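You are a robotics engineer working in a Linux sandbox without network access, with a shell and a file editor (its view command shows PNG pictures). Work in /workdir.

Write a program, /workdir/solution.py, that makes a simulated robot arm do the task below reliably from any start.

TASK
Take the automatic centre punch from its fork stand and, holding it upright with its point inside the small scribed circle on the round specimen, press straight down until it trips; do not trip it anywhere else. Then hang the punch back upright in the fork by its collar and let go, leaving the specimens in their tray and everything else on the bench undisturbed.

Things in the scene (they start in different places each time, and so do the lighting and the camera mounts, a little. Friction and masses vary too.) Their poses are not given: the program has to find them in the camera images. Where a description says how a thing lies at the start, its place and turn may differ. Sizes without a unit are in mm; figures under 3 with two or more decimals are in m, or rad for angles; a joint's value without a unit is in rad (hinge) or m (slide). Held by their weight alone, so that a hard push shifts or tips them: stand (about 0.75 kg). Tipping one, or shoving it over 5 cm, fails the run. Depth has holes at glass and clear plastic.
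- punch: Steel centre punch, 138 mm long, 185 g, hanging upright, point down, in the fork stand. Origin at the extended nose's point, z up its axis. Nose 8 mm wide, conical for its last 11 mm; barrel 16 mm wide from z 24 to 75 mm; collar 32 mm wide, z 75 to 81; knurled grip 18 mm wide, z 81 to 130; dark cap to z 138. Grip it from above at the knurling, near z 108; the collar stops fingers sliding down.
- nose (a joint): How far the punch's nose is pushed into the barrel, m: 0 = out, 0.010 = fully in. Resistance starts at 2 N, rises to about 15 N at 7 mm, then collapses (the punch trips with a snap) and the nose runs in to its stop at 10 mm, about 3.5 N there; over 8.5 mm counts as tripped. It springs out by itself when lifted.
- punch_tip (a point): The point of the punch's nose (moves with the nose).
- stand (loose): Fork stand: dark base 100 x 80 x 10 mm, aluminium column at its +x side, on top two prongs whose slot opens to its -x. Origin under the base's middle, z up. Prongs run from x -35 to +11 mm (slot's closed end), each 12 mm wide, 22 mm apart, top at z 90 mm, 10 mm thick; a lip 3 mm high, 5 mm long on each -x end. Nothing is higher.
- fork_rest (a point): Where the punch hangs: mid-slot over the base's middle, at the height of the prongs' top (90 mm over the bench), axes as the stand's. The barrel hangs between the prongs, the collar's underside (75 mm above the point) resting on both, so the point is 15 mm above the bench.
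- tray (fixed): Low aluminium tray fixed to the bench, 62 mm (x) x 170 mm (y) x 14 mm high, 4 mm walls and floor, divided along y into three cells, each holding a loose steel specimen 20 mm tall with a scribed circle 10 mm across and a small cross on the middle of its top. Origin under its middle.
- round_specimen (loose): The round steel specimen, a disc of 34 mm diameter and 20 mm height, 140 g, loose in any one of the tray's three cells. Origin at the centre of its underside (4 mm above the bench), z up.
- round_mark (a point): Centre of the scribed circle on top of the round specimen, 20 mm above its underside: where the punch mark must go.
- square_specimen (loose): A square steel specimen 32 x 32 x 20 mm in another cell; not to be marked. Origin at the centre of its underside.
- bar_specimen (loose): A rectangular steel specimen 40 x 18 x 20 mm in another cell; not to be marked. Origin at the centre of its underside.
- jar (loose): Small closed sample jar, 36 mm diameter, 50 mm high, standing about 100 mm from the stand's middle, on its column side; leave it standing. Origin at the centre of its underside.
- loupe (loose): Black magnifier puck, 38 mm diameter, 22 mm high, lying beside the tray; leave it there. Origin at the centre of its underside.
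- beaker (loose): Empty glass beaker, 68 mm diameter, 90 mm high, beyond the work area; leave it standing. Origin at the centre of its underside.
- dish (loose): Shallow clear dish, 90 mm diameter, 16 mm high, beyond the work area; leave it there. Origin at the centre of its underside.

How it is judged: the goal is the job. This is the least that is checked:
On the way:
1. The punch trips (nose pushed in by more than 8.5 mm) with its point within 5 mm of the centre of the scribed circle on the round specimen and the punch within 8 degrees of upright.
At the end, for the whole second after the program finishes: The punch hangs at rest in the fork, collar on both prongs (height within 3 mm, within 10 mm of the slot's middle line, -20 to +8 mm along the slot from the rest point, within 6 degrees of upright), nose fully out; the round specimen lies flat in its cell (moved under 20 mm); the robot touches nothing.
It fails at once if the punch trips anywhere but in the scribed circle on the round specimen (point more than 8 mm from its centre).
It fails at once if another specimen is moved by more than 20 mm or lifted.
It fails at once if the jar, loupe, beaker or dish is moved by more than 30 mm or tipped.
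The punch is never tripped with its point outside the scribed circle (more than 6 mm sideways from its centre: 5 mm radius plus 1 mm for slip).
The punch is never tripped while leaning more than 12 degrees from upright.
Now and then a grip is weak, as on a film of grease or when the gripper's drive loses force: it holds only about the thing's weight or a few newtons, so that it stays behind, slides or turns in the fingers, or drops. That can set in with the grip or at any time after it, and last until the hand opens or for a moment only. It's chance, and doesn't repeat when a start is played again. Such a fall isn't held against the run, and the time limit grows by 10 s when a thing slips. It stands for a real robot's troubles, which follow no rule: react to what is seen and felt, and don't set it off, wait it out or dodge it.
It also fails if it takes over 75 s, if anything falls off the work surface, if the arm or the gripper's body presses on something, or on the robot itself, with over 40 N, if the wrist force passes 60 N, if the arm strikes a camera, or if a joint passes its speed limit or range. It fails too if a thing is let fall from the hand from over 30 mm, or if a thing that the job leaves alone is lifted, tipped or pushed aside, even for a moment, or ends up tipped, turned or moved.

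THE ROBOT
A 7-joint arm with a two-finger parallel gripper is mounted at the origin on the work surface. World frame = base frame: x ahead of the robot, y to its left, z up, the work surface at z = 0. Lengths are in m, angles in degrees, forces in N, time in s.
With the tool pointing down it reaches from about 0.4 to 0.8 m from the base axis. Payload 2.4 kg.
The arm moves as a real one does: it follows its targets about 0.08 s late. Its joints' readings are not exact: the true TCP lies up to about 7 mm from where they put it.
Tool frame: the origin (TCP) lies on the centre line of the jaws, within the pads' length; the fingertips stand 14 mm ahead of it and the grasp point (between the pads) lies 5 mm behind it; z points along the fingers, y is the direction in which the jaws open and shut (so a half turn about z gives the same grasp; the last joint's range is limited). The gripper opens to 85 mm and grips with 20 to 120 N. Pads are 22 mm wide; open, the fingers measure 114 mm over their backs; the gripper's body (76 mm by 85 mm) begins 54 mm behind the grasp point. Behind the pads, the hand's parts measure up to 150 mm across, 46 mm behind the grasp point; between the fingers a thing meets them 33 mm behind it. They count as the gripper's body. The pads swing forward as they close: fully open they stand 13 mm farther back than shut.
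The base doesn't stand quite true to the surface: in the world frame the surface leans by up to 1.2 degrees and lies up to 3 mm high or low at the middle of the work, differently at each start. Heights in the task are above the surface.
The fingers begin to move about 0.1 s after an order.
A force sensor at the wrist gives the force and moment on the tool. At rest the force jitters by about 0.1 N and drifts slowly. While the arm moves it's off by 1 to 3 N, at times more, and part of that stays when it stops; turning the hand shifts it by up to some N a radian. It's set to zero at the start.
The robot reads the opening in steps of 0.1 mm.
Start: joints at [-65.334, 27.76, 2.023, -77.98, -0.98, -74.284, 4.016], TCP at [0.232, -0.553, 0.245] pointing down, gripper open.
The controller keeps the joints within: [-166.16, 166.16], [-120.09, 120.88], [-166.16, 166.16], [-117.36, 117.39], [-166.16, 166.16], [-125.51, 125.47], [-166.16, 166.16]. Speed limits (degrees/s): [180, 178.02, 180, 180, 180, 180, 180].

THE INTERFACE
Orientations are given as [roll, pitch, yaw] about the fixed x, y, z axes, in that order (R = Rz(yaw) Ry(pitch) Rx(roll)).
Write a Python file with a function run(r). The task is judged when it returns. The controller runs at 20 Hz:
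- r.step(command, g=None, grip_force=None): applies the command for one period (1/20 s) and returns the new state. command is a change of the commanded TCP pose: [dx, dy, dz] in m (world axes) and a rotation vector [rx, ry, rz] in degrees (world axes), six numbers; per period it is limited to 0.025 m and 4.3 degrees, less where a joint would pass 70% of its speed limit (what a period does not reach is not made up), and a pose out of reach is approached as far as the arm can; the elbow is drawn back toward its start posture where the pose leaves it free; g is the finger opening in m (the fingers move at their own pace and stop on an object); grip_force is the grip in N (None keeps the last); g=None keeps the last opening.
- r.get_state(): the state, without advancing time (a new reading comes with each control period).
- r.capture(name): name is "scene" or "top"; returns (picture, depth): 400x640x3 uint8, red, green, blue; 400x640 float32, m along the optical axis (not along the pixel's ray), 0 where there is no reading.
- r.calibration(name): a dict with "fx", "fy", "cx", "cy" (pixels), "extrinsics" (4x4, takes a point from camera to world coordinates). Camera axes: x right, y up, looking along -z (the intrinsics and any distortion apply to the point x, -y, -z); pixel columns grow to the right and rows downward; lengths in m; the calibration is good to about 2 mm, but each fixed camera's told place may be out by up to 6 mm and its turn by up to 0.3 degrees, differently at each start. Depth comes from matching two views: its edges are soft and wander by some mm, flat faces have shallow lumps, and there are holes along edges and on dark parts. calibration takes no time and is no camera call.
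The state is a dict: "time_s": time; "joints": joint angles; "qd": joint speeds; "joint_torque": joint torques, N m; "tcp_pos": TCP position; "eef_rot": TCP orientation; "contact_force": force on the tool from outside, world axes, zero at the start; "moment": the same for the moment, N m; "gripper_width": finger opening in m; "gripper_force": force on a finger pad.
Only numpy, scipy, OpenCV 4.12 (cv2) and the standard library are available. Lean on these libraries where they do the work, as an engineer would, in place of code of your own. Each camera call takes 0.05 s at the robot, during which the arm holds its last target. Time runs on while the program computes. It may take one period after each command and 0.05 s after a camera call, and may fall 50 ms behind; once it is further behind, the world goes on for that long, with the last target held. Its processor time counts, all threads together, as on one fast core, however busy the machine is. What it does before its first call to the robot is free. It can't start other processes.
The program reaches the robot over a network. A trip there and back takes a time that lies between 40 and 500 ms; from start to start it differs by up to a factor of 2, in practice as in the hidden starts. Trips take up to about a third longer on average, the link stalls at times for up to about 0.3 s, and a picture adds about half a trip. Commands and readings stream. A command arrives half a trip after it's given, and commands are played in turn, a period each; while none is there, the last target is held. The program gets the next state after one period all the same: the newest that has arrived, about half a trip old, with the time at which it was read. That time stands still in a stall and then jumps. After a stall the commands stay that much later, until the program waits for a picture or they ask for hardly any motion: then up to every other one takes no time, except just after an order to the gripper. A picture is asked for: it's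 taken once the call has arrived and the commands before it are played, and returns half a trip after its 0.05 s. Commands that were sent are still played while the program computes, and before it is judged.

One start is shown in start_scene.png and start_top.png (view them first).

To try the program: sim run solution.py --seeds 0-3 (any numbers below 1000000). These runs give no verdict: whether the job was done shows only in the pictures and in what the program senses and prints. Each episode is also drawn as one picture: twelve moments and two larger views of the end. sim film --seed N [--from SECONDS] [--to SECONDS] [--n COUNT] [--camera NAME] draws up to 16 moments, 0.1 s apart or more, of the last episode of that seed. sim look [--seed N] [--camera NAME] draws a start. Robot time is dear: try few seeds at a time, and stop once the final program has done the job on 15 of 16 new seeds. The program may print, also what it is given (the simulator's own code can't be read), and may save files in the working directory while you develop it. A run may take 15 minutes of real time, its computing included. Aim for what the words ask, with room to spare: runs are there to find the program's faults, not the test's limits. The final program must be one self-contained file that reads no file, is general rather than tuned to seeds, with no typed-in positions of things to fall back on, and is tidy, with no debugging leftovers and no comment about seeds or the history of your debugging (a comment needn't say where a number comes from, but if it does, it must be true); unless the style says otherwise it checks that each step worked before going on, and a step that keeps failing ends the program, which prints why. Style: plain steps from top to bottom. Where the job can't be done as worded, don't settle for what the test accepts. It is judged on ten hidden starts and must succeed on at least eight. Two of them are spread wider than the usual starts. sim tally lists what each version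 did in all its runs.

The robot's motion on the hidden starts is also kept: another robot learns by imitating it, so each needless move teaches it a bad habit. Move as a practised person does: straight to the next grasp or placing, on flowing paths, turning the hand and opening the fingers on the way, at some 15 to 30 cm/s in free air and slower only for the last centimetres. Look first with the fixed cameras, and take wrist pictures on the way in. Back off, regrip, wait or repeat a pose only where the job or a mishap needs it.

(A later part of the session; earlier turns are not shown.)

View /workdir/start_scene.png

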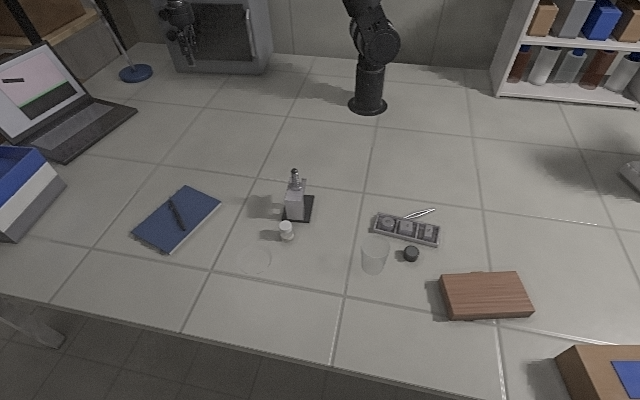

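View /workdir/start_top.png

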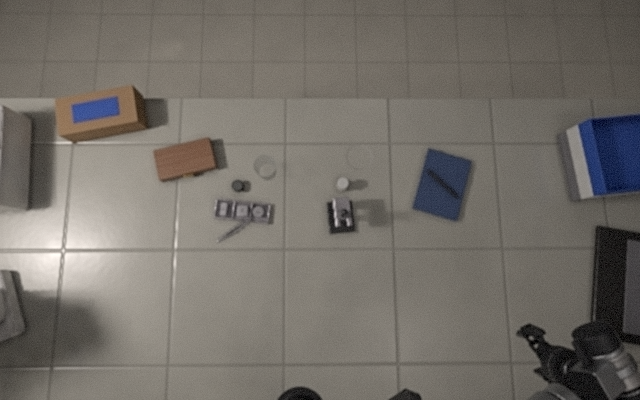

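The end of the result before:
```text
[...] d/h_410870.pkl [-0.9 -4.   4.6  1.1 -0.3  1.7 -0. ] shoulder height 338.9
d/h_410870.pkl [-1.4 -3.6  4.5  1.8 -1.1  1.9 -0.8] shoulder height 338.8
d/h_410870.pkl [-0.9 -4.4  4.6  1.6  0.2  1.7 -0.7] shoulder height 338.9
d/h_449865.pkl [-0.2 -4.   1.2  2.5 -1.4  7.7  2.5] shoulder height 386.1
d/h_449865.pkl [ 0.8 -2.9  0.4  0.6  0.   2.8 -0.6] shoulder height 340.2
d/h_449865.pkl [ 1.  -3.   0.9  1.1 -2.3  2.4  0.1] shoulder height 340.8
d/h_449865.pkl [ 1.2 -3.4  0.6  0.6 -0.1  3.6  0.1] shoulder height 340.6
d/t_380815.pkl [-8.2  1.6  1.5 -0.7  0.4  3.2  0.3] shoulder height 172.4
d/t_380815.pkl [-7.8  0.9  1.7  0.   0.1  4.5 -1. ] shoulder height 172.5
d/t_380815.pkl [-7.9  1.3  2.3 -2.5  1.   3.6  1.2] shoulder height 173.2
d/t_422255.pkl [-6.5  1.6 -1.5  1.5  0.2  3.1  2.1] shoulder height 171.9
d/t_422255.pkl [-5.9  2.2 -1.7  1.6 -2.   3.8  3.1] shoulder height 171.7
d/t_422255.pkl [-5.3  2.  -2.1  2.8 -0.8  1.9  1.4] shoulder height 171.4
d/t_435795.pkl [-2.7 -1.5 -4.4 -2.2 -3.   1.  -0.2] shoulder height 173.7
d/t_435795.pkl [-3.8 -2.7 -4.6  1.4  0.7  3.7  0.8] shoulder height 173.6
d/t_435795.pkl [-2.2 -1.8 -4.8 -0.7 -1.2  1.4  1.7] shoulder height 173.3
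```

```bash
cd /workdir; cat > solution.py <<'E'
"""Take the centre punch from its fork, mark the round specimen, and hang the punch back.

Things are found by drawing their shapes as a depth camera would see them and fitting the drawing
to the depth picture. Positions are in the bench frame: the scene camera's world, levelled so that
the bench is z = 0. The hand is measured in the same pictures, so that the errors of the camera's
mount and of the arm's joint readings drop out.
"""
from collections import deque

import cv2
import numpy as np
from scipy import ndimage
from scipy.optimize import approx_fprime, least_squares, linear_sum_assignment
from scipy.spatial.transform import Rotation

MM = 1e-3
PERIOD = 0.05
UP = np.array([0.0, 0.0, 1.0])
LEVEL = np.eye(3)

AREA = np.array([[0.26, -0.48], [0.84, 0.48]])  # the part of the bench that is searched
CELL = 4 * MM                                   # grid of the height map

FAST, MEDIUM, SLOW = 0.28, 0.15, 0.05           # m/s
TURN_RATE = np.radians(60)
GRIP_FORCE = 80
OPEN = 50 * MM
GRIP_AT = 105 * MM                              # TCP above the punch's point: pads' middle at 110 mm
HANG = 15 * MM                                  # the hanging punch's point above the bench
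MARK_HEIGHT = 24 * MM
CARRY = 42 * MM                                 # the carried punch's point above the bench


class Failed(Exception):
    """A step cannot be done; the program ends."""


class Dropped(Exception):
    """The punch is no longer between the fingers."""


class Bumped(Exception):
    """The wrist felt a force that was not expected."""


# ---------------------------------------------------------------- shapes (sizes in mm)

def box(x0, x1, y0, y1, z0, z1):
    return "box", np.float32([[x0, y0, z0], [x1, y1, z1]]) * np.float32(MM)


def rod(diameter, z0, z1):
    return "rod", np.float32([diameter / 2, z0, z1]) * np.float32(MM)


PUNCH = [rod(4, 3, 8), rod(8, 8, 24), rod(16, 24, 75), rod(32, 75, 81), rod(18, 81, 130), rod(14, 130, 137)]
STAND = [box(-50, 50, -40, 40, 0, 10), box(24, 48, -23, 23, 10, 80), box(11, 48, -23, 23, 80, 90),
         box(-35, 11, 11, 23, 80, 90.5), box(-35, 11, -23, -11, 80, 90.5)]
TRAY = ([box(-31, 31, -85, 85, 0, 4), box(-31, -27, -85, 85, 0, 14), box(27, 31, -85, 85, 0, 14)]
        + [box(-31, 31, y - 2, y + 2, 0, 14) for y in (-83, -27.7, 27.7, 83)])
CELL_Y = np.array([-55.3, 0, 55.3]) * MM
ROUND, SQUARE, BAR = [rod(34, 4, 24)], [box(-16, 16, -16, 16, 4, 24)], [box(-20, 20, -9, 9, 4, 24)]
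# The gripper's round body and the wrist behind it, and the pads shut on the punch, in the tool frame.
HAND = [rod(77, -158.5, -116), rod(46, -178, -158.5), rod(53, -260, -178), box(-15, 15, -40, 40, -116, -72)]
PADS = [box(-11, 11, 9, 22, -72, 13), box(-11, 11, -22, -9, -72, 13)]


def turn(yaw):
    return Rotation.from_rotvec(yaw * UP).as_matrix()


def hand_down(yaw):
    return turn(yaw) @ np.diag([1.0, -1.0, -1.0])


def cast(shapes, pos, rot, eye, rays):
    """Depth at which each ray (3 x n) from the eye meets the shapes; infinite where it misses."""
    o = np.float32((eye - pos) @ rot)
    d = np.float32(rot.T) @ rays + np.float32(1e-9)
    inv = 1 / d
    flat = d[0] ** 2 + d[1] ** 2
    mid = -(o[0] * d[0] + o[1] * d[1]) / flat
    miss = (o[0] * d[1] - o[1] * d[0]) ** 2 / flat
    depth = np.full(rays.shape[1], np.inf, np.float32)
    for kind, size in shapes:
        if kind == "box":
            t0, t1 = (size[0] - o)[:, None] * inv, (size[1] - o)[:, None] * inv
            near, far = np.minimum(t0, t1).max(0), np.maximum(t0, t1).min(0)
        else:
            half = np.sqrt(np.maximum(size[0] ** 2 - miss, 0) / flat)
            t0, t1 = (size[1] - o[2]) * inv[2], (size[2] - o[2]) * inv[2]
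            near, far = np.maximum(mid - half, np.minimum(t0, t1)), np.minimum(mid + half, np.maximum(t0, t1))
        np.minimum(depth, near, out=depth, where=near < far)
    return depth


# ---------------------------------------------------------------- cameras and fitting

class Camera:
    """A fixed depth camera, levelled on the bench that it sees in its first pictures."""

    def __init__(self, r, name):
        self.r, self.name, self.cal = r, name, r.calibration(name)
        told = np.asarray(self.cal["extrinsics"], float)
        self.rot, self.eye = told[:3, :3], told[:3, 3]
        self.look(2)
        p = self.points(3)
        p = p[(abs(p[:, :2] - AREA.mean(0)) < 0.4 * np.ptp(AREA, axis=0)).all(1) & (abs(p[:, 2]) < 30 * MM)]
        terms, keep = np.c_[p[:, :2], np.ones(len(p))], np.ones(len(p), bool)
        for tolerance in (12, 6, 4, 4):
            plane = np.linalg.lstsq(terms[keep], p[keep, 2], rcond=None)[0]
            keep = abs(terms @ plane - p[:, 2]) < tolerance * MM
        self.lean, self.origin = Rotation.from_rotvec([plane[1], -plane[0], 0]).as_matrix(), plane[2] * UP
        self.rot, self.eye = self.lean.T @ self.rot, (self.eye - self.origin) @ self.lean

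    def look(self, frames=1):
        stack = np.array([self.r.capture(self.name)[1] for _ in range(frames)])
        self.depth = stack.sum(0) / np.maximum((stack > 0).sum(0), 1).astype(np.float32)

    def rays(self, u, v):
        c = self.cal
        return np.stack([(u - c["cx"]) / c["fx"], (c["cy"] - v) / c["fy"], -np.ones(u.shape)], -1) @ self.rot.T

    def points(self, stride=1):
        v, u = stride * np.array(np.nonzero(self.depth[::stride, ::stride]))
        return self.eye + self.rays(u, v) * self.depth[v, u, None]

    def pixel(self, p):
        q, c = (p - self.eye) @ self.rot, self.cal
        return np.stack([c["cx"] - c["fx"] * q[..., 0] / q[..., 2], c["cy"] + c["fy"] * q[..., 1] / q[..., 2]], -1)


class Patch:
    """The part of a camera's last depth picture that shows a box (half sizes in mm).

    A drawing is made of bodies, each (shapes, position, rotation), in front of the bare bench.
    """

    def __init__(self, cam, centre, half, rot=LEVEL, fixed=()):
        corners = centre + (2 * np.array(list(np.ndindex(2, 2, 2))) - 1) * half * MM @ rot.T
        uv = cam.pixel(corners)
        (u0, v0), (u1, v1) = np.clip([uv.min(0), uv.max(0) + 1], 0, cam.depth.shape[::-1]).astype(int)
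        if min(u1 - u0, v1 - v0) < 4:
            raise Failed(f"the {cam.name} camera does not see the place {centre.round(2)}")
        self.seen = cam.depth[v0:v1, u0:u1]
        v, u = np.mgrid[2 * v0:2 * v1, 2 * u0:2 * u1] / 2 - 0.25
        self.eye, self.fine = cam.eye, u.shape
        self.rays = np.ascontiguousarray(cam.rays(u, v).reshape(-1, 3).T, np.float32)
        self.back = np.float32(-cam.eye[2] / self.rays[2])
        self.back = self.trace(fixed)
        self.weight = (self.seen > 0) / (4 * MM)

    def trace(self, bodies):
        return np.minimum.reduce([self.back] + [cast(*body, self.eye, self.rays) for body in bodies])

    def draw(self, bodies):
        soft = cv2.GaussianBlur(self.trace(bodies).reshape(self.fine), (0, 0), 1.7)
        return cv2.resize(soft, self.seen.shape[::-1], interpolation=cv2.INTER_AREA)

    def weigh(self, bodies):
        """Trust the pixels less along the bodies' edges, which wander."""
        slope = cv2.dilate(np.hypot(*np.gradient(self.draw(bodies))), np.ones((3, 3), np.uint8))
        self.weight = (self.seen > 0) / np.hypot(2.5 * MM, 0.4 * slope)

    def errors(self, bodies):
        return ((self.draw(bodies) - self.seen) * self.weight).ravel()

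    def cost(self, bodies):
        return np.log1p(self.errors(bodies) ** 2 / 4).sum()

    def match(self, bodies):
        """The share of the pixels on the bodies whose depth agrees with the drawing."""
        self.weigh(bodies)
        on = ((self.draw([]) - self.draw(bodies) > 8 * MM) & (self.seen > 0)).ravel()
        return (abs(self.errors(bodies)[on]) < 2.5).sum() / max(on.sum(), 20)


def fit(patches, model, start, rounds=2):
    """The numbers x, each about a millimetre per unit, for which model(x) best matches the patches."""
    def errors(x):
        bodies = model(x)
        return np.concatenate([patch.errors(bodies) for patch in patches])

    def slopes(x):
        return approx_fprime(x - 0.4, errors, 0.8)

    x = np.array(start, float)
    for _ in range(rounds):
        for patch in patches:
            patch.weigh(model(x))
        x = x + least_squares(lambda d: errors(x + d), np.zeros(len(x)), lambda d: slopes(x + d),
                              loss="cauchy", f_scale=2, x_scale=4, max_nfev=5).x
    return x


def slid(body, x):
    """The body moved over the bench by x[0], x[1] mm and turned by x[2] degrees, if that is given."""
    shapes, pos, rot = body
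    return shapes, pos + np.array([x[0], x[1], 0]) * MM, turn(np.radians(x[2])) @ rot if len(x) > 2 else rot


def height_map(top):
    """Heights over AREA on a grid of CELL, as the top camera last saw them."""
    p = top.points()
    p = p[((p[:, :2] > AREA[0]) & (p[:, :2] < AREA[1] - CELL)).all(1)]
    heights = np.full(np.round(np.ptp(AREA, axis=0) / CELL).astype(int), -np.inf, np.float32)
    np.maximum.at(heights, tuple(np.round((p[:, :2] - AREA[0]) / CELL).astype(int).T), p[:, 2])
    nearest = ndimage.distance_transform_edt(np.isinf(heights), return_distances=False, return_indices=True)
    return np.maximum(heights[tuple(nearest)], 0)


def search(heights, bodies, reach, yaws):
    """The place and turn at which the bodies, seen from above, best match the height map."""
    n = int(reach / CELL)
    xy = np.mgrid[-n:n + 1, -n:n + 1].reshape(2, -1) * CELL
    eye = 10 * UP
    rays = np.float32(np.r_[xy / eye[2], -np.ones((1, xy.shape[1]))])
    found = []
    for rot in map(turn, np.radians(yaws)):
        depth = np.minimum.reduce([cast(shapes, rot @ pos, rot @ own, eye, rays) for shapes, pos, own in bodies])
        template = cv2.GaussianBlur(np.float32(np.maximum(eye[2] - depth, 0)).reshape(2 * n + 1, -1), (0, 0), 0.8)
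        _, score, _, (j, i) = cv2.minMaxLoc(cv2.matchTemplate(heights, template, cv2.TM_CCOEFF_NORMED))
        found.append((score, np.r_[AREA[0] + (np.array([i, j]) + n) * CELL, 0], rot))
    return max(found, key=lambda f: f[0])[1:]


# ---------------------------------------------------------------- finding the things

def fit_stand(cam, stand, punch, rounds=2):
    """The stand and the punch hanging in it, refined in the camera's last picture, and how well the punch matches."""
    def model(x):
        moved = slid(stand, x[:3])
        return [moved, (PUNCH, moved[1] + moved[2] @ [x[3] * MM, x[4] * MM, HANG], LEVEL)]

    patch = Patch(cam, stand[1] + 80 * MM * UP, (50, 35, 78), stand[2])
    stand, punch = model(fit([patch], model, np.r_[0, 0, 0, ((punch[1] - stand[1]) @ stand[2])[:2] / MM], rounds))
    return stand, punch, Patch(cam, punch[1] + 110 * MM * UP, (18, 18, 30), fixed=[stand]).match([punch])


def find_stand(top, scene, heights):
    origin = np.zeros(3)
    pos, rot = search(np.minimum(heights, 0.16), [(STAND, origin, LEVEL), (PUNCH, HANG * UP, LEVEL)],
                      64 * MM, range(0, 360, 10))
    stand, punch, _ = fit_stand(top, (STAND, pos, rot), (PUNCH, pos, LEVEL), 1)
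    stand, punch, match = fit_stand(scene, stand, punch, 3)
    print('stand', stand[1].round(4), np.degrees(np.arctan2(stand[2][1,0],stand[2][0,0])).round(1), ((punch[1]-stand[1])@stand[2]/MM).round(1), match) #DBG
    if match < 0.5:
        raise Failed("no stand with a punch in it was found")
    return stand, punch


def find_specimens(top, scene, heights):
    """The tray and its round, square and bar specimen. Also shifts the top camera to agree with the scene camera."""
    blanks = [([box(-16, 16, -14, 14, 4, 24)], np.array([0, y, 0]), LEVEL) for y in CELL_Y]
    pos, rot = search(np.minimum(heights, 40 * MM), [(TRAY, np.zeros(3), LEVEL)] + blanks, 96 * MM, range(0, 180, 5))
    p = top.points()
    p = p[abs(p[:, 2] - MARK_HEIGHT) < 7 * MM]
    middles = []
    for y in CELL_Y:
        face = p[(abs((p - pos) @ rot - [0, y, 0])[:, :2] < 26 * MM).all(1)]
        if len(face) < 20:
            raise Failed("no tray with three specimens was found")
        middles.append(face.mean(0) * [1, 1, 0])
    blanks = [(ROUND, middle, LEVEL) for middle in middles]

    def whole(cam):
        return Patch(cam, pos + 12 * MM * UP, (45, 95, 12), rot)

    tray = (TRAY, pos, rot)
    tray = slid(tray, fit([whole(top)], lambda x: [slid(tray, x)] + blanks, np.zeros(3), 1))

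    def align(bodies):
        patch = whole(scene)
        start = min(((x, y) for x in (-10, 0, 10) for y in (-10, 0, 10)),
                    key=lambda x: patch.cost([slid(body, x) for body in bodies]))
        shift = fit([patch], lambda x: [slid(body, x) for body in bodies], start)
        print('shift', shift.round(1)) #DBG
        top.eye = top.eye + np.r_[shift, 0] * MM
        return [slid(body, shift) for body in bodies]

    tray, *blanks = align([tray] + blanks)

    # Each shape is tried in each cell, and the three are dealt out so that together they match best.
    costs, trials, cells = np.zeros((3, 3)), {}, []
    for cell, blank in enumerate(blanks):
        patches = [Patch(cam, blank[1] + 20 * MM * UP, (27, 26, 4), rot, [tray]) for cam in (top, scene)]
        cells.append(patches)
        for kind, (shapes, span) in enumerate(((ROUND, 1), (SQUARE, 90), (BAR, 180))):
            def cost(body):
                return sum(patch.cost([body]) for patch in patches)

            body = min(((shapes, blank[1], turn(a) @ rot) for a in np.radians(range(0, span, 15))), key=cost)
            body = slid(body, fit(patches, lambda x: [slid(body, x)], np.zeros(2), 1))
            for patch in patches:
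                patch.weight = (patch.seen > 0) / (4 * MM)
            trials[kind, cell], costs[kind, cell] = body, cost(body)
    specimens = [trials[pair] for pair in zip(*linear_sum_assignment(costs))]
    print((costs-costs.min(0)).round().tolist()) #DBG
    disc = specimens[0]
    patches = cells[linear_sum_assignment(costs)[1][0]]
    print([ (fit([q], lambda x: [slid(disc, x)], np.zeros(2)).round(1), round(q.match([disc]),2)) for q in patches], disc[1].round(4)) #DBG
    return [tray] + specimens
E
cat > t4.py <<'E'
import pickle,glob,time,sys
from solution import *
np.set_printoptions(suppress=True,linewidth=200)
class R:
    def __init__(s,o): s.o=o; s.k={'scene':0,'top':0}
    def calibration(s,n): return s.o[n+'_cal']
    def capture(s,n): s.k[n]+=1; return s.o[n][(s.k[n]-1)%len(s.o[n])]
for f in sorted(glob.glob('d/[ght]_*.pkl')):
    r=R(pickle.load(open(f,'rb'))); print(f)
    for k in range(2 if 'g_' in f else 1):
        t=time.process_time(); top=Camera(r,'top'); scene=Camera(r,'scene'); h=height_map(top); t1=time.process_time()
        find_stand(top,scene,h); t2=time.process_time(); find_specimens(top,scene,h); print(np.diff([t,t1,t2,time.process_time()]).round(2))
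E
OMP_NUM_THREADS=1 OPENBLAS_NUM_THREADS=1 python3 t4.py
```

```text
d/g_395428.pkl
stand [0.5712 0.0538 0.    ] -19.4 [-4.9 -0.6 15. ] 1.0
Traceback (most recent call last):
  File "/workdir/t4.py", line 12, in <module>
    find_stand(top,scene,h); t2=time.process_time(); find_specimens(top,scene,h); print(np.diff([t,t1,t2,time.process_time()]).round(2))
                                                     ~~~~~~~~~~~~~~^^^^^^^^^^^^^
  File "/workdir/solution.py", line 262, in find_specimens
    raise Failed("no tray with three specimens was found")
solution.Failed: no tray with three specimens was found
```

```bash
cd /workdir; python3 - <<'E'
s=open('solution.py').read()
s=s.replace('''        _, score, _, (j, i) = cv2.minMaxLoc(cv2.matchTemplate(heights, template, cv2.TM_CCOEFF_NORMED))
        found.append((score, np.r_[AREA[0] + (np.array([i, j]) + n) * CELL, 0], rot))
    return max(found''','''        near = cv2.dilate(np.uint8(template > 2 * MM), np.ones((5, 5), np.uint8))
        misfit, _, (j, i), _ = cv2.minMaxLoc(cv2.matchTemplate(heights, template, cv2.TM_SQDIFF, mask=near))
        found.append((misfit / near.sum(), np.r_[AREA[0] + (np.array([i, j]) + n) * CELL, 0], rot))
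    return min(found''').replace('96 * MM, range','104 * MM, range').replace('64 * MM, range','72 * MM, range')
s=s.replace("[[0.26, -0.48], [0.84, 0.48]]","[[0.22, -0.52], [0.88, 0.52]]")
open('solution.py','w').write(s)
E
OMP_NUM_THREADS=1 OPENBLAS_NUM_THREADS=1 python3 t4.py
```

```text
d/g_395428.pkl
stand [0.5712 0.0538 0.    ] -19.4 [-4.8 -0.7 15. ] 1.0
shift [-1.3  5. ]
[[25.0, 91.0, 0.0], [0.0, 120.0, 29.0], [120.0, 0.0, 73.0]]
[(array([1.1, 0.6]), np.float64(0.99)), (array([-1.4,  0.2]), np.float64(1.0))] [ 0.4512 -0.135   0.    ]
[0.04 0.23 0.2 ]
stand [0.5713 0.054  0.    ] -19.6 [-4.3 -0.1 15. ] 1.0
shift [-2.3  6. ]
[[39.0, 97.0, 0.0], [0.0, 125.0, 35.0], [129.0, 0.0, 90.0]]
[(array([0.8, 0.2]), np.float64(1.0)), (array([-1.4, -0.6]), np.float64(1.0))] [ 0.4502 -0.1336  0.    ]
[0.03 0.23 0.2 ]
d/g_402445.pkl
stand [ 0.5377 -0.2154  0.    ] -26.0 [-0.2 -0.4 15. ] 0.9941520467836257
shift [-11.8   5.5]
[[37.0, 0.0, 126.0], [0.0, 36.0, 158.0], [135.0, 57.0, 0.0]]
[(array([0.3, 0.4]), np.float64(0.96)), (array([0.1, 0.1]), np.float64(0.99))] [0.3842 0.208  0.    ]
[0.04 0.24 0.22]
stand [ 0.5384 -0.2157  0.    ] -25.7 [-1.3 -0.8 15. ] 0.994413407821229
shift [-11.7   6. ]
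[[36.0, 0.0, 132.0], [0.0, 35.0, 166.0], [124.0, 54.0, 0.0]]
[(array([-0. ,  0.3]), np.float64(0.99)), (array([-0.3, -0.9]), np.float64(0.99))] [0.3853 0.2074 0.    ]
[0.03 0.26 0.22]
d/g_413265.pkl
stand [ 0.5871 -0.2282  0.    ] 14.3 [-0.9  0.3 15. ] 0.9953917050691244
shift [-9.   1.9]
[[150.0, 32.0, 0.0], [179.0, 0.0, 39.0], [0.0, 168.0, 135.0]]
[(array([ 0.5, -0.5]), np.float64(1.0)), (array([0. , 0.5]), np.float64(1.0))] [0.5855 0.0373 0.    ]
[0.03 0.25 0.22]
stand [ 0.5871 -0.2283  0.    ] 14.0 [-1.1  0.9 15. ] 0.990909090909091
shift [-9.1  2.1]
[[168.0, 29.0, 0.0], [192.0, 0.0, 46.0], [0.0, 150.0, 124.0]]
[(array([ 0.4, -0.3]), np.float64(0.99)), (array([-0.1,  0.2]), np.float64(1.0))] [0.5864 0.0375 0.    ]
[0.03 0.23 0.22]
d/g_415662.pkl
stand [0.532  0.2951 0.    ] -4.3 [-3.4  0.2 15. ] 0.9962121212121212
shift [ 5.8 -7.3]
[[155.0, 16.0, 0.0], [192.0, 0.0, 49.0], [0.0, 114.0, 122.0]]
[(array([ 0., -0.]), np.float64(1.0)), (array([0.3, 0.3]), np.float64(1.0))] [ 0.57   -0.0884  0.    ]
[0.03 0.24 0.21]
stand [0.5325 0.2951 0.    ] -4.7 [-4.2 -0.1 15. ] 0.9917355371900827
shift [ 5.8 -7.2]
[[163.0, 4.0, 0.0], [192.0, 0.0, 41.0], [0.0, 108.0, 97.0]]
[(array([ 0.3, -0.9]), np.float64(0.99)), (array([-0.2,  0.1]), np.float64(1.0))] [ 0.571  -0.0879  0.    ]
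[0.03 0.25 0.22]
d/h_405745.pkl
stand [0.5619 0.1523 0.    ] -26.4 [ 1.4  0.9 15. ] 1.0
shift [ 2.  -0.2]
[[0.0, 87.0, 0.0], [3.0, 105.0, 30.0], [76.0, 0.0, 104.0]]
[(array([-0.3, -0.5]), np.float64(1.0)), (array([0.5, 0.7]), np.float64(1.0))] [ 0.4363 -0.1396  0.    ]
[0.03 0.24 0.21]
d/h_410870.pkl
stand [0.461  0.1434 0.    ] 22.9 [-2.1  0.  15. ] 1.0
shift [2.9 1.2]
[[0.0, 11.0, 165.0], [36.0, 0.0, 194.0], [109.0, 88.0, 0.0]]
[(array([0., 0.]), np.float64(1.0)), (array([0.1, 0.2]), np.float64(1.0))] [ 0.5674 -0.2077  0.    ]
[0.03 0.24 0.21]
d/h_449865.pkl
stand [ 0.4789 -0.2248  0.    ] -8.9 [-3.7  0.7 15. ] 1.0
shift [5.1 5.2]
[[17.0, 0.0, 113.0], [0.0, 47.0, 131.0], [108.0, 118.0, 0.0]]
[(array([-0.2, -0.7]), np.float64(1.0)), (array([0.3, 0.2]), np.float64(1.0))] [0.5222 0.0397 0.    ]
[0.03 0.24 0.22]
d/t_380815.pkl
stand [0.6395 0.126  0.    ] -24.8 [-2.6 -0.5 15. ] 0.996268656716418
shift [-2.8  5.7]
[[33.0, 0.0, 147.0], [0.0, 34.0, 168.0], [135.0, 100.0, 0.0]]
[(array([ 0.4, -0. ]), np.float64(0.99)), (array([-0.6, -0.1]), np.float64(1.0))] [ 0.5169 -0.1313  0.    ]
[0.03 0.28 0.2 ]
d/t_422255.pkl
stand [0.5213 0.0838 0.    ] 24.8 [-1.4  1.6 15. ] 1.0
shift [-9.   2.9]
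[[152.0, 0.0, 2.0], [164.0, 39.0, 0.0], [0.0, 95.0, 86.0]]
[(array([0., 0.]), np.float64(1.0)), (array([-0. , -0.2]), np.float64(1.0))] [ 0.5703 -0.1784  0.    ]
[0.03 0.24 0.21]
d/t_435795.pkl
stand [ 0.5567 -0.248   0.    ] -9.1 [-2.   0.3 15. ] 1.0
shift [1.  5.3]
[[0.0, 14.0, 167.0], [43.0, 0.0, 182.0], [91.0, 93.0, 0.0]]
[(array([-0.3,  0.8]), np.float64(0.99)), (array([ 0.4, -0.4]), np.float64(1.0))] [0.5216 0.2003 0.    ]
[0.03 0.23 0.21]
```

```bash
cd /workdir; cat >> solution.py <<'E'


def obstacles(scene, heights):
    """The height map with tall glass added: glass stands where the scene camera sees neither its foot nor its rim."""
    cells = np.moveaxis(np.indices(heights.shape), 0, -1) * CELL + AREA[0]
    hole = np.float32(ndimage.binary_opening(scene.depth == 0, iterations=2))
    glass = np.ones(heights.shape, bool)
    for z in (10 * MM, 45 * MM, 80 * MM):
        uv = np.float32(scene.pixel(np.dstack([cells, np.full(heights.shape, z)])))
        glass &= cv2.remap(hole, uv, None, cv2.INTER_NEAREST) > 0
    return np.maximum(ndimage.median_filter(heights, 3), 90 * MM * glass)


def height_along(heights, a, b, margin):
    """The highest thing within the margin of the line from a to b."""
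    band = np.zeros(heights.shape, np.uint8)
    ends = [tuple(int(i) for i in np.round((p[:2] - AREA[0]) / CELL)[::-1]) for p in (a, b)]
    cv2.line(band, *ends, 1, int(2 * margin / CELL))
    return heights[band > 0].max(initial=0)


# ---------------------------------------------------------------- the arm

class Arm:
    """Moves the TCP in the bench frame.

    A goal runs along straight lines, and the command is a sliding mean of the last goals, so that
    moves start and end gently and flow into each other until rest() is called.
    """
    BLEND = np.hanning(10)[1:-1] / np.hanning(10).sum()

    def __init__(self, r, scene):
        self.r, self.lean, self.origin = r, scene.lean, scene.origin
        self.offset = np.zeros(3)   # where the camera sees the hand, less where the joints put it
        self.opening, self.holding = None, False
        self.state = r.get_state()
        self.sent = self.pos, self.rot
        self.halt()
        self.tare()

    @property
    def pos(self):
        return (self.state["tcp_pos"] - self.origin) @ self.lean + self.offset

    @property
    def rot(self):
        return self.lean.T @ Rotation.from_euler("xyz", self.state["eef_rot"], degrees=True).as_matrix()

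    @property
    def force(self):
        return (self.state["contact_force"] - self.zero) @ self.lean

    @property
    def goal(self):
        return self.goals[-1][0]

    def tare(self):
        self.zero = np.array(self.state["contact_force"])

    def halt(self):
        self.goals = deque([self.sent] * len(self.BLEND), len(self.BLEND))

    def tick(self, pos=None, rot=None, limit=30):
        """One control period toward a new goal, watching the grip and the wrist force."""
        self.goals.append((self.goal if pos is None else pos, self.goals[-1][1] if rot is None else rot))
        positions, rotations = zip(*self.goals)
        pos, rot = self.BLEND @ positions, Rotation.from_matrix(rotations).mean(self.BLEND).as_matrix()
        spin = Rotation.from_matrix(rot @ self.sent[1].T).as_rotvec(degrees=True)
        self.state = self.r.step(np.r_[self.lean @ (pos - self.sent[0]), self.lean @ spin],
                                 g=self.opening, grip_force=GRIP_FORCE)
        self.sent = pos, rot
        if self.holding and self.state["gripper_width"] < 8 * MM:
            self.holding = False
            self.halt()
            raise Dropped
        if np.linalg.norm(self.force) > limit:
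            self.halt()
            raise Bumped

    def go(self, pos, speed, rot=None, limit=30):
        start, first = self.goals[-1]
        spin = np.zeros(3) if rot is None else Rotation.from_matrix(rot @ first.T).as_rotvec()
        duration = max(np.linalg.norm(pos - start) / speed, np.linalg.norm(spin) / TURN_RATE)
        for share in np.linspace(0, 1, max(round(duration / PERIOD), 1) + 1)[1:]:
            self.tick(start + share * (pos - start), Rotation.from_rotvec(share * spin).as_matrix() @ first, limit)

    def rest(self, limit=30):
        for _ in self.BLEND:
            self.tick(limit=limit)

    def locate(self, scene):
        """Stop, take a scene picture and correct the hand's position by it."""
        self.rest()
        scene.look()
        self.state = self.r.get_state()
        self.tare()
        pos, rot = self.pos, self.rot
        patch = Patch(scene, pos - 155 * MM * rot[:, 2], (35, 40, 35))
        shift = MM * fit([patch], lambda x: [(HAND, pos + x * MM, rot)], np.zeros(3), 2 if self.offset.any() else 3)
        print('hand', (shift/MM).round(1), round(patch.match([(HAND, pos + shift, rot)]),2), 'lag',((self.sent[0]-pos)/MM).round(1)) #DBG
        if patch.match([(HAND, pos + shift, rot)]) < 0.5:
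            raise Failed("the scene camera cannot make out the hand")
        self.offset = self.offset + shift
        self.sent = self.sent[0] + shift, self.sent[1]
        self.halt()

    def close(self):
        """Close the fingers and tell whether they hold something as wide as the knurling."""
        self.opening = 0.0
        widths = deque(maxlen=3)
        for _ in range(50):
            before = self.state["time_s"]
            self.tick()
            if self.state["time_s"] > before:
                widths.append(self.state["gripper_width"])
            if len(widths) == 3 and widths[-1] < 35 * MM and np.ptp(widths) < 0.5 * MM:
                break
        self.holding = 13 * MM < self.state["gripper_width"] < 23 * MM
        return self.holding

    def release(self):
        self.holding, self.opening = False, OPEN
        for _ in range(50):
            self.tick(limit=50)
            if self.state["gripper_width"] > 24 * MM:
                return
        raise Failed("the fingers do not open")


def held_punch(arm, scene, things):
    """Look at the punch in the hand; gives its point relative to the TCP, and its axis."""
    arm.locate(scene)
    pos, rot = arm.pos, arm.rot

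    def model(x):
        lean = Rotation.from_rotvec(np.radians(x[3]) * rot[:, 1]).as_matrix()
        return [(PUNCH, pos + rot @ [x[0] * MM, x[1] * MM, -5 * MM] - lean @ UP * (GRIP_AT + (5 + x[2]) * MM), lean)]

    patch = Patch(scene, pos - 70 * MM * UP, (25, 20, 55), fixed=things + [(PADS, pos, rot), (HAND, pos, rot)])
    x = fit([patch], model, np.zeros(4), 3)
    _, tip, lean = model(x)[0]
    print('held', x.round(1), round(patch.match(model(x)),2), (((tip-pos)@rot)/MM).round(1)) #DBG
    return tip - pos, lean[:, 2]


# ---------------------------------------------------------------- the steps

def at_height(p, z):
    return np.array([p[0], p[1], z])


def take(arm, scene, stand, punch):
    """Grip the hanging punch at its knurling, the jaws across the slot."""
    yaw = np.arctan(stand[2][1, 0] / stand[2][0, 0])
    above = at_height(punch[1], 0.185)
    arm.opening = OPEN
    arm.go(above + 35 * MM * UP + 0.05 * (arm.goal - above), FAST, hand_down(yaw))
    arm.go(above, MEDIUM)
    arm.locate(scene)
    seen_stand, seen_punch, _ = fit_stand(scene, stand, punch, 1)
    print('again', ((seen_punch[1]-punch[1])/MM).round(1), ((seen_stand[1]-stand[1])/MM).round(1)) #DBG
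    grip = (2 * punch[1] + seen_punch[1]) / 3 + GRIP_AT * UP
    arm.opening = 36 * MM
    arm.go(grip + 35 * MM * UP, MEDIUM)
    arm.go(grip, MEDIUM, limit=12)
    arm.rest(limit=12)
    ok = arm.close()
    print('grip', arm.state['time_s'], arm.state['gripper_width'], arm.force.round(1)) #DBG
    return ok


def route(stand, mark, heights):
    """Where the punch's point passes between the fork's mouth and the specimen."""
    _, pos, rot = stand
    side = np.sign((mark - pos) @ rot[:, 1])
    mouth = pos + rot @ [-68 * MM, 0, CARRY]
    way = [mouth]
    if (mark - mouth) @ rot[:, 0] > 0:
        way.append(mouth + rot @ [0, side * 65 * MM, 0])
    way.append(at_height(mark, CARRY))
    clear = max(CARRY, height_along(heights, way[-2], way[-1], 20 * MM) + 15 * MM)
    print('clear', clear) #DBG
    return [at_height(p, clear) for p in way]


def press(arm, mark, tip):
    """Press the punch's point down on the mark until it trips."""
    touch = mark - tip
    arm.go(touch + 8 * MM * UP, SLOW)
    arm.go(touch + 3 * MM * UP, SLOW)
    log = [] #DBG
    for i in range(40):
        arm.tick(at_height(touch, max(arm.goal[2] - 0.015 * PERIOD, touch[2] - 10.5 * MM)))
        log.append([arm.state['time_s'],(touch[2]-arm.sent[0][2])/MM, (touch[2]-arm.pos[2])/MM, *arm.force]) #DBG
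    print(np.round(log,2)) #DBG
    arm.r.capture('scene'); arm.r.capture('scene') #DBG


def hang(arm, stand, way, tip):
    _, pos, rot = stand
    rest = pos + rot @ [-3 * MM, 0, HANG] - tip
    arm.go(rest + 18 * MM * UP, MEDIUM, limit=8)
    arm.go(rest + 3 * MM * UP, SLOW, limit=8)
    log = [] #DBG
    while arm.force[2] < 3 and arm.pos[2] > rest[2] - 6 * MM:
        arm.tick(at_height(rest, min(arm.goal[2], max(arm.goal[2] - 0.012 * PERIOD, arm.pos[2] - 3 * MM))))
        log.append([arm.state['time_s'],(rest[2]-arm.sent[0][2])/MM, (rest[2]-arm.pos[2])/MM, *arm.force]) #DBG
    print(np.round(log,2)) #DBG
    arm.halt()
    arm.release()
    arm.go(at_height(arm.goal, 0.2), MEDIUM, limit=50)
    arm.rest()


def run(r):
    top, scene = Camera(r, "top"), Camera(r, "scene")
    heights = height_map(top)
    stand, punch = find_stand(top, scene, heights)
    things = find_specimens(top, scene, heights) + [stand]
    mark = things[1][1] + MARK_HEIGHT * UP
    way = route(stand, mark, obstacles(scene, heights))
    arm = Arm(r, scene)
    take(arm, scene, stand, punch)
    tip = -GRIP_AT * UP
    arm.go(arm.goal + 18 * MM * UP, MEDIUM)
    arm.go(way[0] - tip, MEDIUM)
    for p in way[1:]:
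        arm.go(p - tip, FAST)
    tip, axis = held_punch(arm, scene, things)
    press(arm, mark, tip)
    arm.go(way[-1] - tip, MEDIUM)
    for p in way[-2::-1]:
        arm.go(p - tip, FAST)
    tip, axis = held_punch(arm, scene, things)
    hang(arm, stand, way, tip)
    scene.look()
    s, p, match = fit_stand(scene, stand, punch, 2)
    print('end', ((s[1]-stand[1])/MM).round(1), ((p[1]-s[1])@s[2]/MM).round(1), match) #DBG
E
cat > mk.py <<'E'
import sys
s=open('solution.py').read()
s+='''
import pickle,time,traceback
np.set_printoptions(suppress=True,linewidth=200)
_run=run
class Rec:
    def __init__(s,r): s.r=r; s.o={'caps':[],'steps':[]}
    def calibration(s,n): s.o[n+'_cal']=s.r.calibration(n); return s.o[n+'_cal']
    def get_state(s): return s.r.get_state()
    def capture(s,n):
        a=s.r.capture(n); s.o['caps'].append((n,a,s.r.get_state())); s.o.setdefault(n,[]).append(a); return a
    def step(s,c,g=None,grip_force=None):
        g=hook(s,g)
        st=s.r.step(c,g=g,grip_force=grip_force); s.o['steps'].append((np.array(c),g,st)); return st
def hook(s,g): return g
def run(r):
    q=Rec(r)
    try: _run(q)
    except Exception: print(traceback.format_exc())
    n='d/r_%d.pkl'%int(abs(q.o['top_cal']['extrinsics'][0][3])*1e6); print(n); pickle.dump(q.o,open(n,'wb'))
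'''
for f in sys.argv[1:]: s+=open(f).read()
open('dev.py','w').write(s)
E
python3 mk.py; sim run dev.py --seeds 0-2
```

```text
seed 0: ran (18.96 s, 0.57 s of it while the program computed)
  peaks (forces smoothed over 0.04 s; joint_speed as a share of its limit): {'wrist_N': 9.07, 'joint_speed': 0.17}
  printed:
    stand [ 0.5871 -0.2283  0.    ] 14.0 [-0.9  1.  15. ] 0.9909502262443439
    shift [-8.9  2. ]
    [[165.0, 34.0, 0.0], [192.0, 0.0, 43.0], [0.0, 162.0, 136.0]]
    [(array([ 0.2, -0.5]), np.float64(1.0)), (array([0., 0.]), np.float64(1.0))] [0.5864 0.0375 0.    ]
    clear 0.042
    hand [-5.6 -4.   5.6] 0.98 lag [ 0.7  0.9 -0.1]
    again [-0.1 -0.4  0. ] [-0.2 -0.4  0. ]
    grip 5.9417 0.01612 [-0.8  0.5  2.6]
    hand [2.4 0.8 2.4] 0.98 lag [ 0.4  1.3 -0.7]
    held [ 1.4  0.5  2.4 -0.6] 1.0 [  0.3   0.4 107.4]
    [[  8.68  -9.3  -18.12   0.     0.34  -0.19]
     [  8.74  -7.   -17.58   0.06   0.36   0.03]
     [  8.78  -5.   -17.04   0.69   0.46   0.24]
     [  8.84  -3.37 -15.5    0.12   0.49   0.13]
     [  8.88  -2.13 -13.78   0.06   0.49  -0.03]
     [  8.93  -1.17 -11.23  -0.61   0.46   0.12]
     [  8.98  -0.38  -8.98  -0.05  -0.02   0.23]
     [  9.03   0.37  -6.1   -0.1    0.08   0.3 ]
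     [  9.08   1.12  -4.13  -0.42   0.19  -0.07]
     [  9.14   1.87  -2.45   0.17   0.51  -0.06]
     [  9.19   2.62  -1.46   0.11   0.18  -0.13]
     [  9.23   3.37  -0.84  -0.02   0.48  -0.16]
     [  9.28   4.12  -0.3    0.08   0.53   0.2 ]
     [  9.33   4.87   0.45   0.16   0.51   0.35]
     [  9.38   5.62   1.01  -0.1    0.71   2.65]
     [  9.43   6.38   1.52  -0.18   0.77   3.78]
     [  9.45   7.12   1.7   -0.18   0.79   4.04]
     [  9.53   7.88   2.74   0.2    0.76   4.48]
     [  9.58   8.61   3.54   0.07   0.73   4.48]
     [  9.63   9.27   4.41   0.29   0.66   4.35]
     [  9.69   9.8    5.2    0.06   0.58   4.42]
     [  9.72  10.18   5.64  -0.1    0.52   4.22]
     [  9.78  10.39   6.49  -0.02   0.58   4.45]
     [  9.82  10.48   7.16   0.2    0.64   4.43]
     [  9.88  10.5    7.97  -0.1    0.74   4.49]
     [  9.93  10.5    8.77  -0.3    0.85   5.96]
     [  9.98  10.5    9.23  -0.36   0.83   6.87]
     [ 10.03  10.5    9.54  -0.22   0.94   7.41]
     [ 10.07  10.5    9.72  -0.3    0.88   7.98]
     [ 10.13  10.5    9.86   0.1    0.85   8.15]
     [ 10.19  10.5    9.94   0.31   1.04   8.52]
     [ 10.23  10.5    9.98   0.32   0.92   8.56]
     [ 10.28  10.5   10.03   0.67   0.91   8.6 ]
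     [ 10.32  10.5   10.09   0.78   0.93   8.82]
     [ 10.38  10.5   10.17   0.95   0.89   8.87]
     [ 10.43  10.5   10.19   1.01   0.86   8.87]
     [ 10.49  10.5   10.16   0.82   0.84   8.79]
     [ 10.53  10.5   10.16   0.86   0.97   8.8 ]
     [ 10.58  10.5   10.16   0.83   0.93   8.83]
     [ 10.62  10.5   10.17   0.75   0.95   8.87]]
    hand [-3.6 -0.9  0.1] 0.98 lag [ 0.5  0.2 -0.3]
    held [ 1.3  0.9 -2.6 -1.7] 1.0 [ -2.1   1.  102.4]
    [[ 14.22  -9.31 -20.59   0.66  -0.08   0.04]
     [ 14.28  -7.11 -18.6    0.74  -0.19   0.14]
     [ 14.33  -5.32 -16.31   1.05   0.17   0.44]
     [ 14.37  -4.07 -14.87   0.84   0.12   0.24]
     [ 14.42  -3.36 -12.2   -0.41   0.34  -0.5 ]
     [ 14.48  -3.06 -10.42   0.33  -0.14   0.29]
     [ 14.52  -3.    -8.72   0.34   0.03   0.45]
     [ 14.58  -3.    -6.98   0.07  -0.23   0.15]
     [ 14.62  -3.    -5.68  -0.03  -0.27  -0.08]
     [ 14.67  -2.99  -4.53   0.04  -0.05  -0.07]
     [ 14.72  -2.95  -3.84   0.01  -0.03  -0.05]
     [ 14.78  -2.82  -3.69   0.16   0.04   0.1 ]
     [ 14.82  -2.58  -3.68   0.03   0.08   0.13]
     [ 14.88  -2.22  -3.65   0.12  -0.11   0.05]
     [ 14.92  -1.79  -3.6    0.15  -0.17   0.08]
     [ 14.98  -1.37  -3.48  -0.02   0.05   0.09]
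     [ 15.02  -1.02  -3.4    0.    -0.07   0.12]
     [ 15.08  -0.78  -3.25  -0.06   0.16   0.2 ]
     [ 15.13  -0.62  -3.    -0.16   0.07   0.21]
     [ 15.16  -0.52  -2.81  -0.12   0.05   0.14]
     [ 15.22  -0.4   -2.14   0.07   0.06   0.27]
     [ 15.27  -0.25  -1.72   0.1   -0.06   0.1 ]
     [ 15.32  -0.04  -1.24  -0.02  -0.01  -0.01]
     [ 15.38   0.25  -0.96   0.01  -0.15   0.07]
     [ 15.42   0.61  -0.87  -0.13  -0.13   0.15]
     [ 15.47   1.01  -0.79   0.07  -0.09   0.09]
     [ 15.52   1.4   -0.68  -0.05  -0.1    0.1 ]
     [ 15.58   1.73  -0.53   0.02  -0.22   0.31]
     [ 15.62   1.97  -0.29   0.35   0.03   0.17]
     [ 15.68   2.15   0.05   0.4   -0.08   0.15]
     [ 15.73   2.3    0.53   0.39   0.08   0.22]
     [ 15.78   2.47   0.62  -0.53   0.71   6.52]]
    end [ 0.6 -0.1  0. ] [ 0.   0.2 15. ] 1.0
    d/r_413265.pkl
seed 1: ran (21.61 s, 0.59 s of it while the program computed)
  peaks (forces smoothed over 0.04 s; joint_speed as a share of its limit): {'wrist_N': 13.57, 'joint_speed': 0.2}
  printed:
    stand [0.5325 0.2951 0.    ] -4.4 [-3.8 -0.1 15. ] 0.9916666666666667
    shift [ 5.3 -7.3]
    [[151.0, 8.0, 0.0], [186.0, 0.0, 47.0], [0.0, 112.0, 104.0]]
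    [(array([0.2, 0.2]), np.float64(1.0)), (array([0., 0.]), np.float64(1.0))] [ 0.5706 -0.0875  0.    ]
    clear 0.042
    hand [ 3.1 -3.3 -1.6] 0.98 lag [-0.2  0.8 -0.7]
    again [-0.3  0.8  0. ] [0.2 0.7 0. ]
    grip 7.5667 0.016224 [-0.9 -0.3  2.6]
    hand [-2.7 -0.6  0.1] 0.98 lag [ 0.8 -0.5 -0.9]
    held [ 1.5  0.1  2.4 -2.1] 0.99 [ -2.7   0.2 107.3]
    [[ 10.69  -8.78 -16.37  -0.16  -0.08   0.15]
     [ 10.75  -6.76 -16.01  -0.04   0.09   0.12]
     [ 10.79  -4.92 -15.59  -0.22   0.14   0.36]
     [ 10.85  -3.36 -14.57  -0.62   0.32   0.57]
     [ 10.9   -2.13 -13.18  -0.15   0.09   0.69]
     [ 10.93  -1.17 -11.98  -0.09   0.02   0.59]
     [ 11.    -0.38  -9.15  -0.02  -0.42   0.33]
     [ 11.04   0.37  -7.3   -0.54  -0.27   0.2 ]
     [ 11.1    1.12  -5.22  -0.29  -0.06   0.08]
     [ 11.15   1.87  -3.98   0.18  -0.12  -0.08]
     [ 11.2    2.62  -2.96  -0.01  -0.05   0.33]
     [ 11.25   3.37  -2.04  -0.01  -0.05   0.27]
     [ 11.29   4.12  -1.35  -0.13  -0.07   0.19]
     [ 11.35   4.87  -0.47   0.01   0.17   0.13]
     [ 11.39   5.62   0.14   0.09  -0.12   0.05]
     [ 11.44   6.37   0.83  -0.17  -0.25   2.52]
     [ 11.5    7.12   1.5   -0.39   0.05   3.85]
     [ 11.55   7.87   2.09  -0.52   0.12   5.23]
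     [ 11.59   8.61   2.63  -0.86   0.25   6.14]
     [ 11.65   9.27   3.42  -0.8    0.15   7.75]
     [ 11.69   9.8    4.    -1.02   0.33   8.66]
     [ 11.73  10.18   4.53  -0.95   0.32   9.84]
     [ 11.8   10.39   5.3   -1.28   0.63  11.44]
     [ 11.85  10.48   5.86  -1.62   0.53  12.78]
     [ 11.9   10.5    6.41  -1.67   0.84  13.72]
     [ 11.92  10.5    6.67  -1.6    0.71  14.05]
     [ 12.    10.5    7.33  -1.6    0.55  14.73]
     [ 12.05  10.5    7.61  -1.81   0.74  15.21]
     [ 12.09  10.5    7.75  -1.77   0.78  15.34]
     [ 12.15  10.5    7.82  -1.99   0.83  15.35]
     [ 12.2   10.5    7.84  -1.95   0.89  15.34]
     [ 12.24  10.5    7.84  -1.98   0.77  15.58]
     [ 12.29  10.5    7.85  -1.92   0.83  15.57]
     [ 12.35  10.5    7.87  -1.91   0.73  15.53]
     [ 12.4   10.5    7.88  -1.95   0.72  15.57]
     [ 12.44  10.5    7.88  -1.89   0.76  15.62]
     [ 12.5   10.5    7.9   -1.94   0.87  15.53]
     [ 12.55  10.5    7.91  -1.95   0.81  15.59]
     [ 12.6   10.5    7.92  -1.98   0.77  15.65]
     [ 12.65  10.5    7.93  -1.96   0.88  15.7 ]]
    hand [2.5 1.6 0.1] 0.97 lag [ 0.4  0.5 -0.5]
    held [ 0.8 -0.1  1.9 -1.3] 0.99 [ -1.9  -0.2 106.9]
    [[ 16.62  -9.31 -21.22   0.51  -0.09   0.34]
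     [ 16.68  -7.11 -19.65   0.65  -0.1    0.42]
     [ 16.73  -5.32 -17.89   0.92   0.49   0.15]
     [ 16.77  -4.07 -15.87   1.25   0.05   0.19]
     [ 16.82  -3.36 -13.64   0.52   1.09   0.02]
     [ 16.88  -3.06 -11.46   0.11   0.14  -0.35]
     [ 16.92  -3.    -9.74   0.65   0.07   0.31]
     [ 16.98  -3.    -8.     0.11   0.05   0.32]
     [ 17.02  -3.    -6.6    0.25   0.2    0.07]
     [ 17.08  -3.    -5.06   0.04   0.13  -0.3 ]
     [ 17.12  -2.98  -4.3    0.06   0.33  -0.03]
     [ 17.18  -2.91  -4.03   0.26   0.34  -0.02]
     [ 17.23  -2.74  -3.96   0.14   0.25  -0.05]
     [ 17.26  -2.45  -3.94   0.06   0.12   0.11]
     [ 17.32  -2.07  -3.88   0.1    0.2    0.03]
     [ 17.37  -1.67  -3.81   0.27   0.09  -0.01]
     [ 17.42  -1.32  -3.67   0.12   0.16   0.04]
     [ 17.48  -1.08  -3.5    0.2    0.24   0.21]
     [ 17.52  -0.92  -3.32   0.3    0.18   0.12]
     [ 17.55  -0.81  -3.14   0.2    0.25   0.07]
     [ 17.62  -0.7   -2.63   0.05   0.27   0.19]
     [ 17.68  -0.55  -2.26   0.03   0.15   0.09]
     [ 17.73  -0.36  -1.93   0.21   0.52   0.1 ]
     [ 17.77  -0.11  -1.67   0.11   0.26   0.11]
     [ 17.82   0.19  -1.49   0.18   0.34   0.11]
     [ 17.88   0.51  -1.38   0.19   0.19   0.19]
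     [ 17.92   0.83  -1.27   0.17   0.27   0.19]
     [ 17.97   1.12  -1.17   0.26   0.34   0.23]
     [ 18.02   1.34  -0.99   0.19   0.3    0.19]
     [ 18.07   1.52  -0.82   0.2    0.37   0.31]
     [ 18.12   1.67  -0.52   0.21   0.16   0.28]
     [ 18.17   1.81  -0.3    0.12   0.14   0.29]
     [ 18.23   1.97   0.03   0.12   0.06   0.32]
     [ 18.27   2.15   0.24   0.29   0.11   0.22]
     [ 18.32   2.36   0.52   0.26   0.15   0.29]
     [ 18.37   2.61   0.74   0.3    0.05   0.29]
     [ 18.42   2.86   0.8   -0.19   0.39   3.41]]
    end [-0.1  0.7  0. ] [-1.3 -2.4 15. ] 1.0
    d/r_415662.pkl
seed 2: ran (17.68 s, 0.61 s of it while the program computed)
  peaks (forces smoothed over 0.04 s; joint_speed as a share of its limit): {'wrist_N': 13.36, 'joint_speed': 0.22}
  printed:
    stand [ 0.5385 -0.2156  0.    ] -25.9 [-0.9 -0.5 15. ] 0.9943820224719101
    shift [-12.    6.4]
    [[32.0, 0.0, 151.0], [0.0, 39.0, 184.0], [121.0, 48.0, 0.0]]
    [(array([-0.2,  1.7]), np.float64(0.97)), (array([ 0.1, -0.6]), np.float64(0.99))] [0.3852 0.2075 0.    ]
    clear 0.042
    hand [-7.1 -1.5 -4.7] 0.98 lag [1.1 0.8 0.2]
    again [-1.7 -1.4 -0. ] [0.  0.1 0. ]
    grip 5.2833 0.016224 [-1.   0.3  2.7]
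    hand [1.5 3.6 2.2] 0.97 lag [ 0.2  1.  -0.7]
    held [ 4.2 -2.2 15.7  0.5] 0.99 [  5.1  -2.2 120.7]
    [[ 8.25 -5.93 -5.13  0.14  0.65  0.18]
     [ 8.28 -5.44 -5.14 -0.15  0.4  -0.04]
     [ 8.35 -4.47 -5.57  0.36  0.65  0.1 ]
     [ 8.39 -3.28 -5.99  0.64  0.63 -0.  ]
     [ 8.43 -2.13 -6.22  0.43  0.33  0.12]
     [ 8.49 -1.17 -5.97  0.02 -0.09  0.15]
     [ 8.54 -0.38 -5.23  0.06  0.49 -0.26]
     [ 8.59  0.37 -4.51 -0.04  0.28 -0.32]
     [ 8.64  1.13 -3.63  0.23  0.09  0.08]
     [ 8.69  1.87 -2.6   0.07  0.32 -0.04]
     [ 8.74  2.62 -1.56  0.32  0.51 -0.25]
     [ 8.79  3.37 -0.58  0.12  0.36  0.29]
     [ 8.85  4.12  0.36 -0.2   0.51  3.35]
     [ 8.9   4.87  1.07 -0.11  0.61  4.77]
     [ 8.95  5.62  1.75 -0.47  0.43  6.  ]
     [ 8.99  6.37  2.32 -0.74  0.37  7.46]
     [ 9.05  7.12  3.08 -0.61  0.14  8.94]
     [ 9.09  7.87  3.6  -0.85  0.04  9.89]
     [ 9.14  8.61  4.22 -0.75 -0.08 11.08]
     [ 9.2   9.27  4.97 -0.98  0.15 12.32]
     [ 9.24  9.8   5.5  -1.09  0.12 13.3 ]
     [ 9.3  10.18  6.25 -1.21 -0.15 14.59]
     [ 9.34 10.39  6.79 -1.29  0.05 15.41]
     [ 9.38 10.48  7.3  -1.58 -0.12 15.81]
     [ 9.44 10.5   7.98 -1.21 -0.07 15.58]
     [ 9.49 10.5   8.48 -1.21  0.01 14.7 ]
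     [ 9.54 10.5   8.88 -0.92  0.13 13.33]
     [ 9.59 10.5   9.2  -0.68  0.42 12.01]
     [ 9.64 10.5   9.46 -0.09  0.57 10.61]
     [ 9.69 10.5   9.69  0.24  0.88  8.8 ]
     [ 9.75 10.5   9.95  0.69  1.08  6.59]
     [ 9.79 10.5  10.15  0.97  1.3   4.51]
     [ 9.84 10.5  10.3   0.51  0.89  6.88]
     [ 9.9  10.5  10.29  0.11  0.49  6.6 ]
     [ 9.95 10.5  10.29 -0.07  0.42  6.52]
     [10.   10.5  10.29 -0.06  0.43  6.56]
     [10.04 10.5  10.28 -0.06  0.47  6.45]
     [10.09 10.5  10.27  0.07  0.27  6.29]
     [10.14 10.5  10.26  0.06  0.36  6.08]
     [10.2  10.5  10.25  0.03  0.26  6.07]]
    hand [-3.2 -4.8 -2. ] 0.97 lag [-0.2 -0.5 -0. ]
    held [ 1.5 -3.5 15.2  2.1] 0.99 [  6.2  -3.4 120.1]
    [[ 13.82  -9.31 -18.07   0.39  -1.03   0.21]
     [ 13.87  -7.11 -16.29   0.59  -1.01  -0.19]
     [ 13.91  -5.32 -14.6    0.53  -0.73   0.31]
     [ 13.96  -4.07 -12.5   -0.87  -0.01  -0.26]
     [ 14.01  -3.36 -10.8   -0.29  -0.97   0.2 ]
     [ 14.06  -3.06  -8.98   0.05  -0.7    0.36]
     [ 14.11  -3.    -7.1    0.29  -0.6    0.14]
     [ 14.16  -3.    -5.48   0.16  -0.51   0.3 ]
     [ 14.21  -2.99  -4.38  -0.4   -0.5   -0.14]
     [ 14.27  -2.92  -3.78  -0.33  -0.3    0.02]
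     [ 14.31  -2.77  -3.55  -0.03  -0.36  -0.05]
     [ 14.37  -2.48  -3.27  -0.1   -0.46   0.06]
     [ 14.42  -2.08  -3.01  -0.04  -0.46   0.17]
     [ 14.47  -1.59  -2.72  -0.33  -0.46   0.2 ]
     [ 14.52  -1.08  -2.4   -0.25  -0.51  -0.08]
     [ 14.56  -0.62  -2.2   -0.22  -0.45   0.03]
     [ 14.61  -0.22  -1.95  -0.15  -0.36   0.25]
     [ 14.67   0.12  -1.58   0.    -0.18   0.44]
     [ 14.71   0.41  -1.27  -0.06  -0.33   0.11]
     [ 14.77   0.69  -0.8   -0.29  -0.27   1.57]
     [ 14.82   0.98  -0.72  -0.81   0.2    5.01]]
    end [0.1 0.1 0. ] [-4.  -1.9 15. ] 0.9895287958115183
    d/r_402445.pkl
seed 0 drawn, picture: /workdir/pics/film_13_0.png
seed 1 drawn, picture: /workdir/pics/film_13_1.png
seed 2 drawn, picture: /workdir/pics/film_13_2.png
3 run
```

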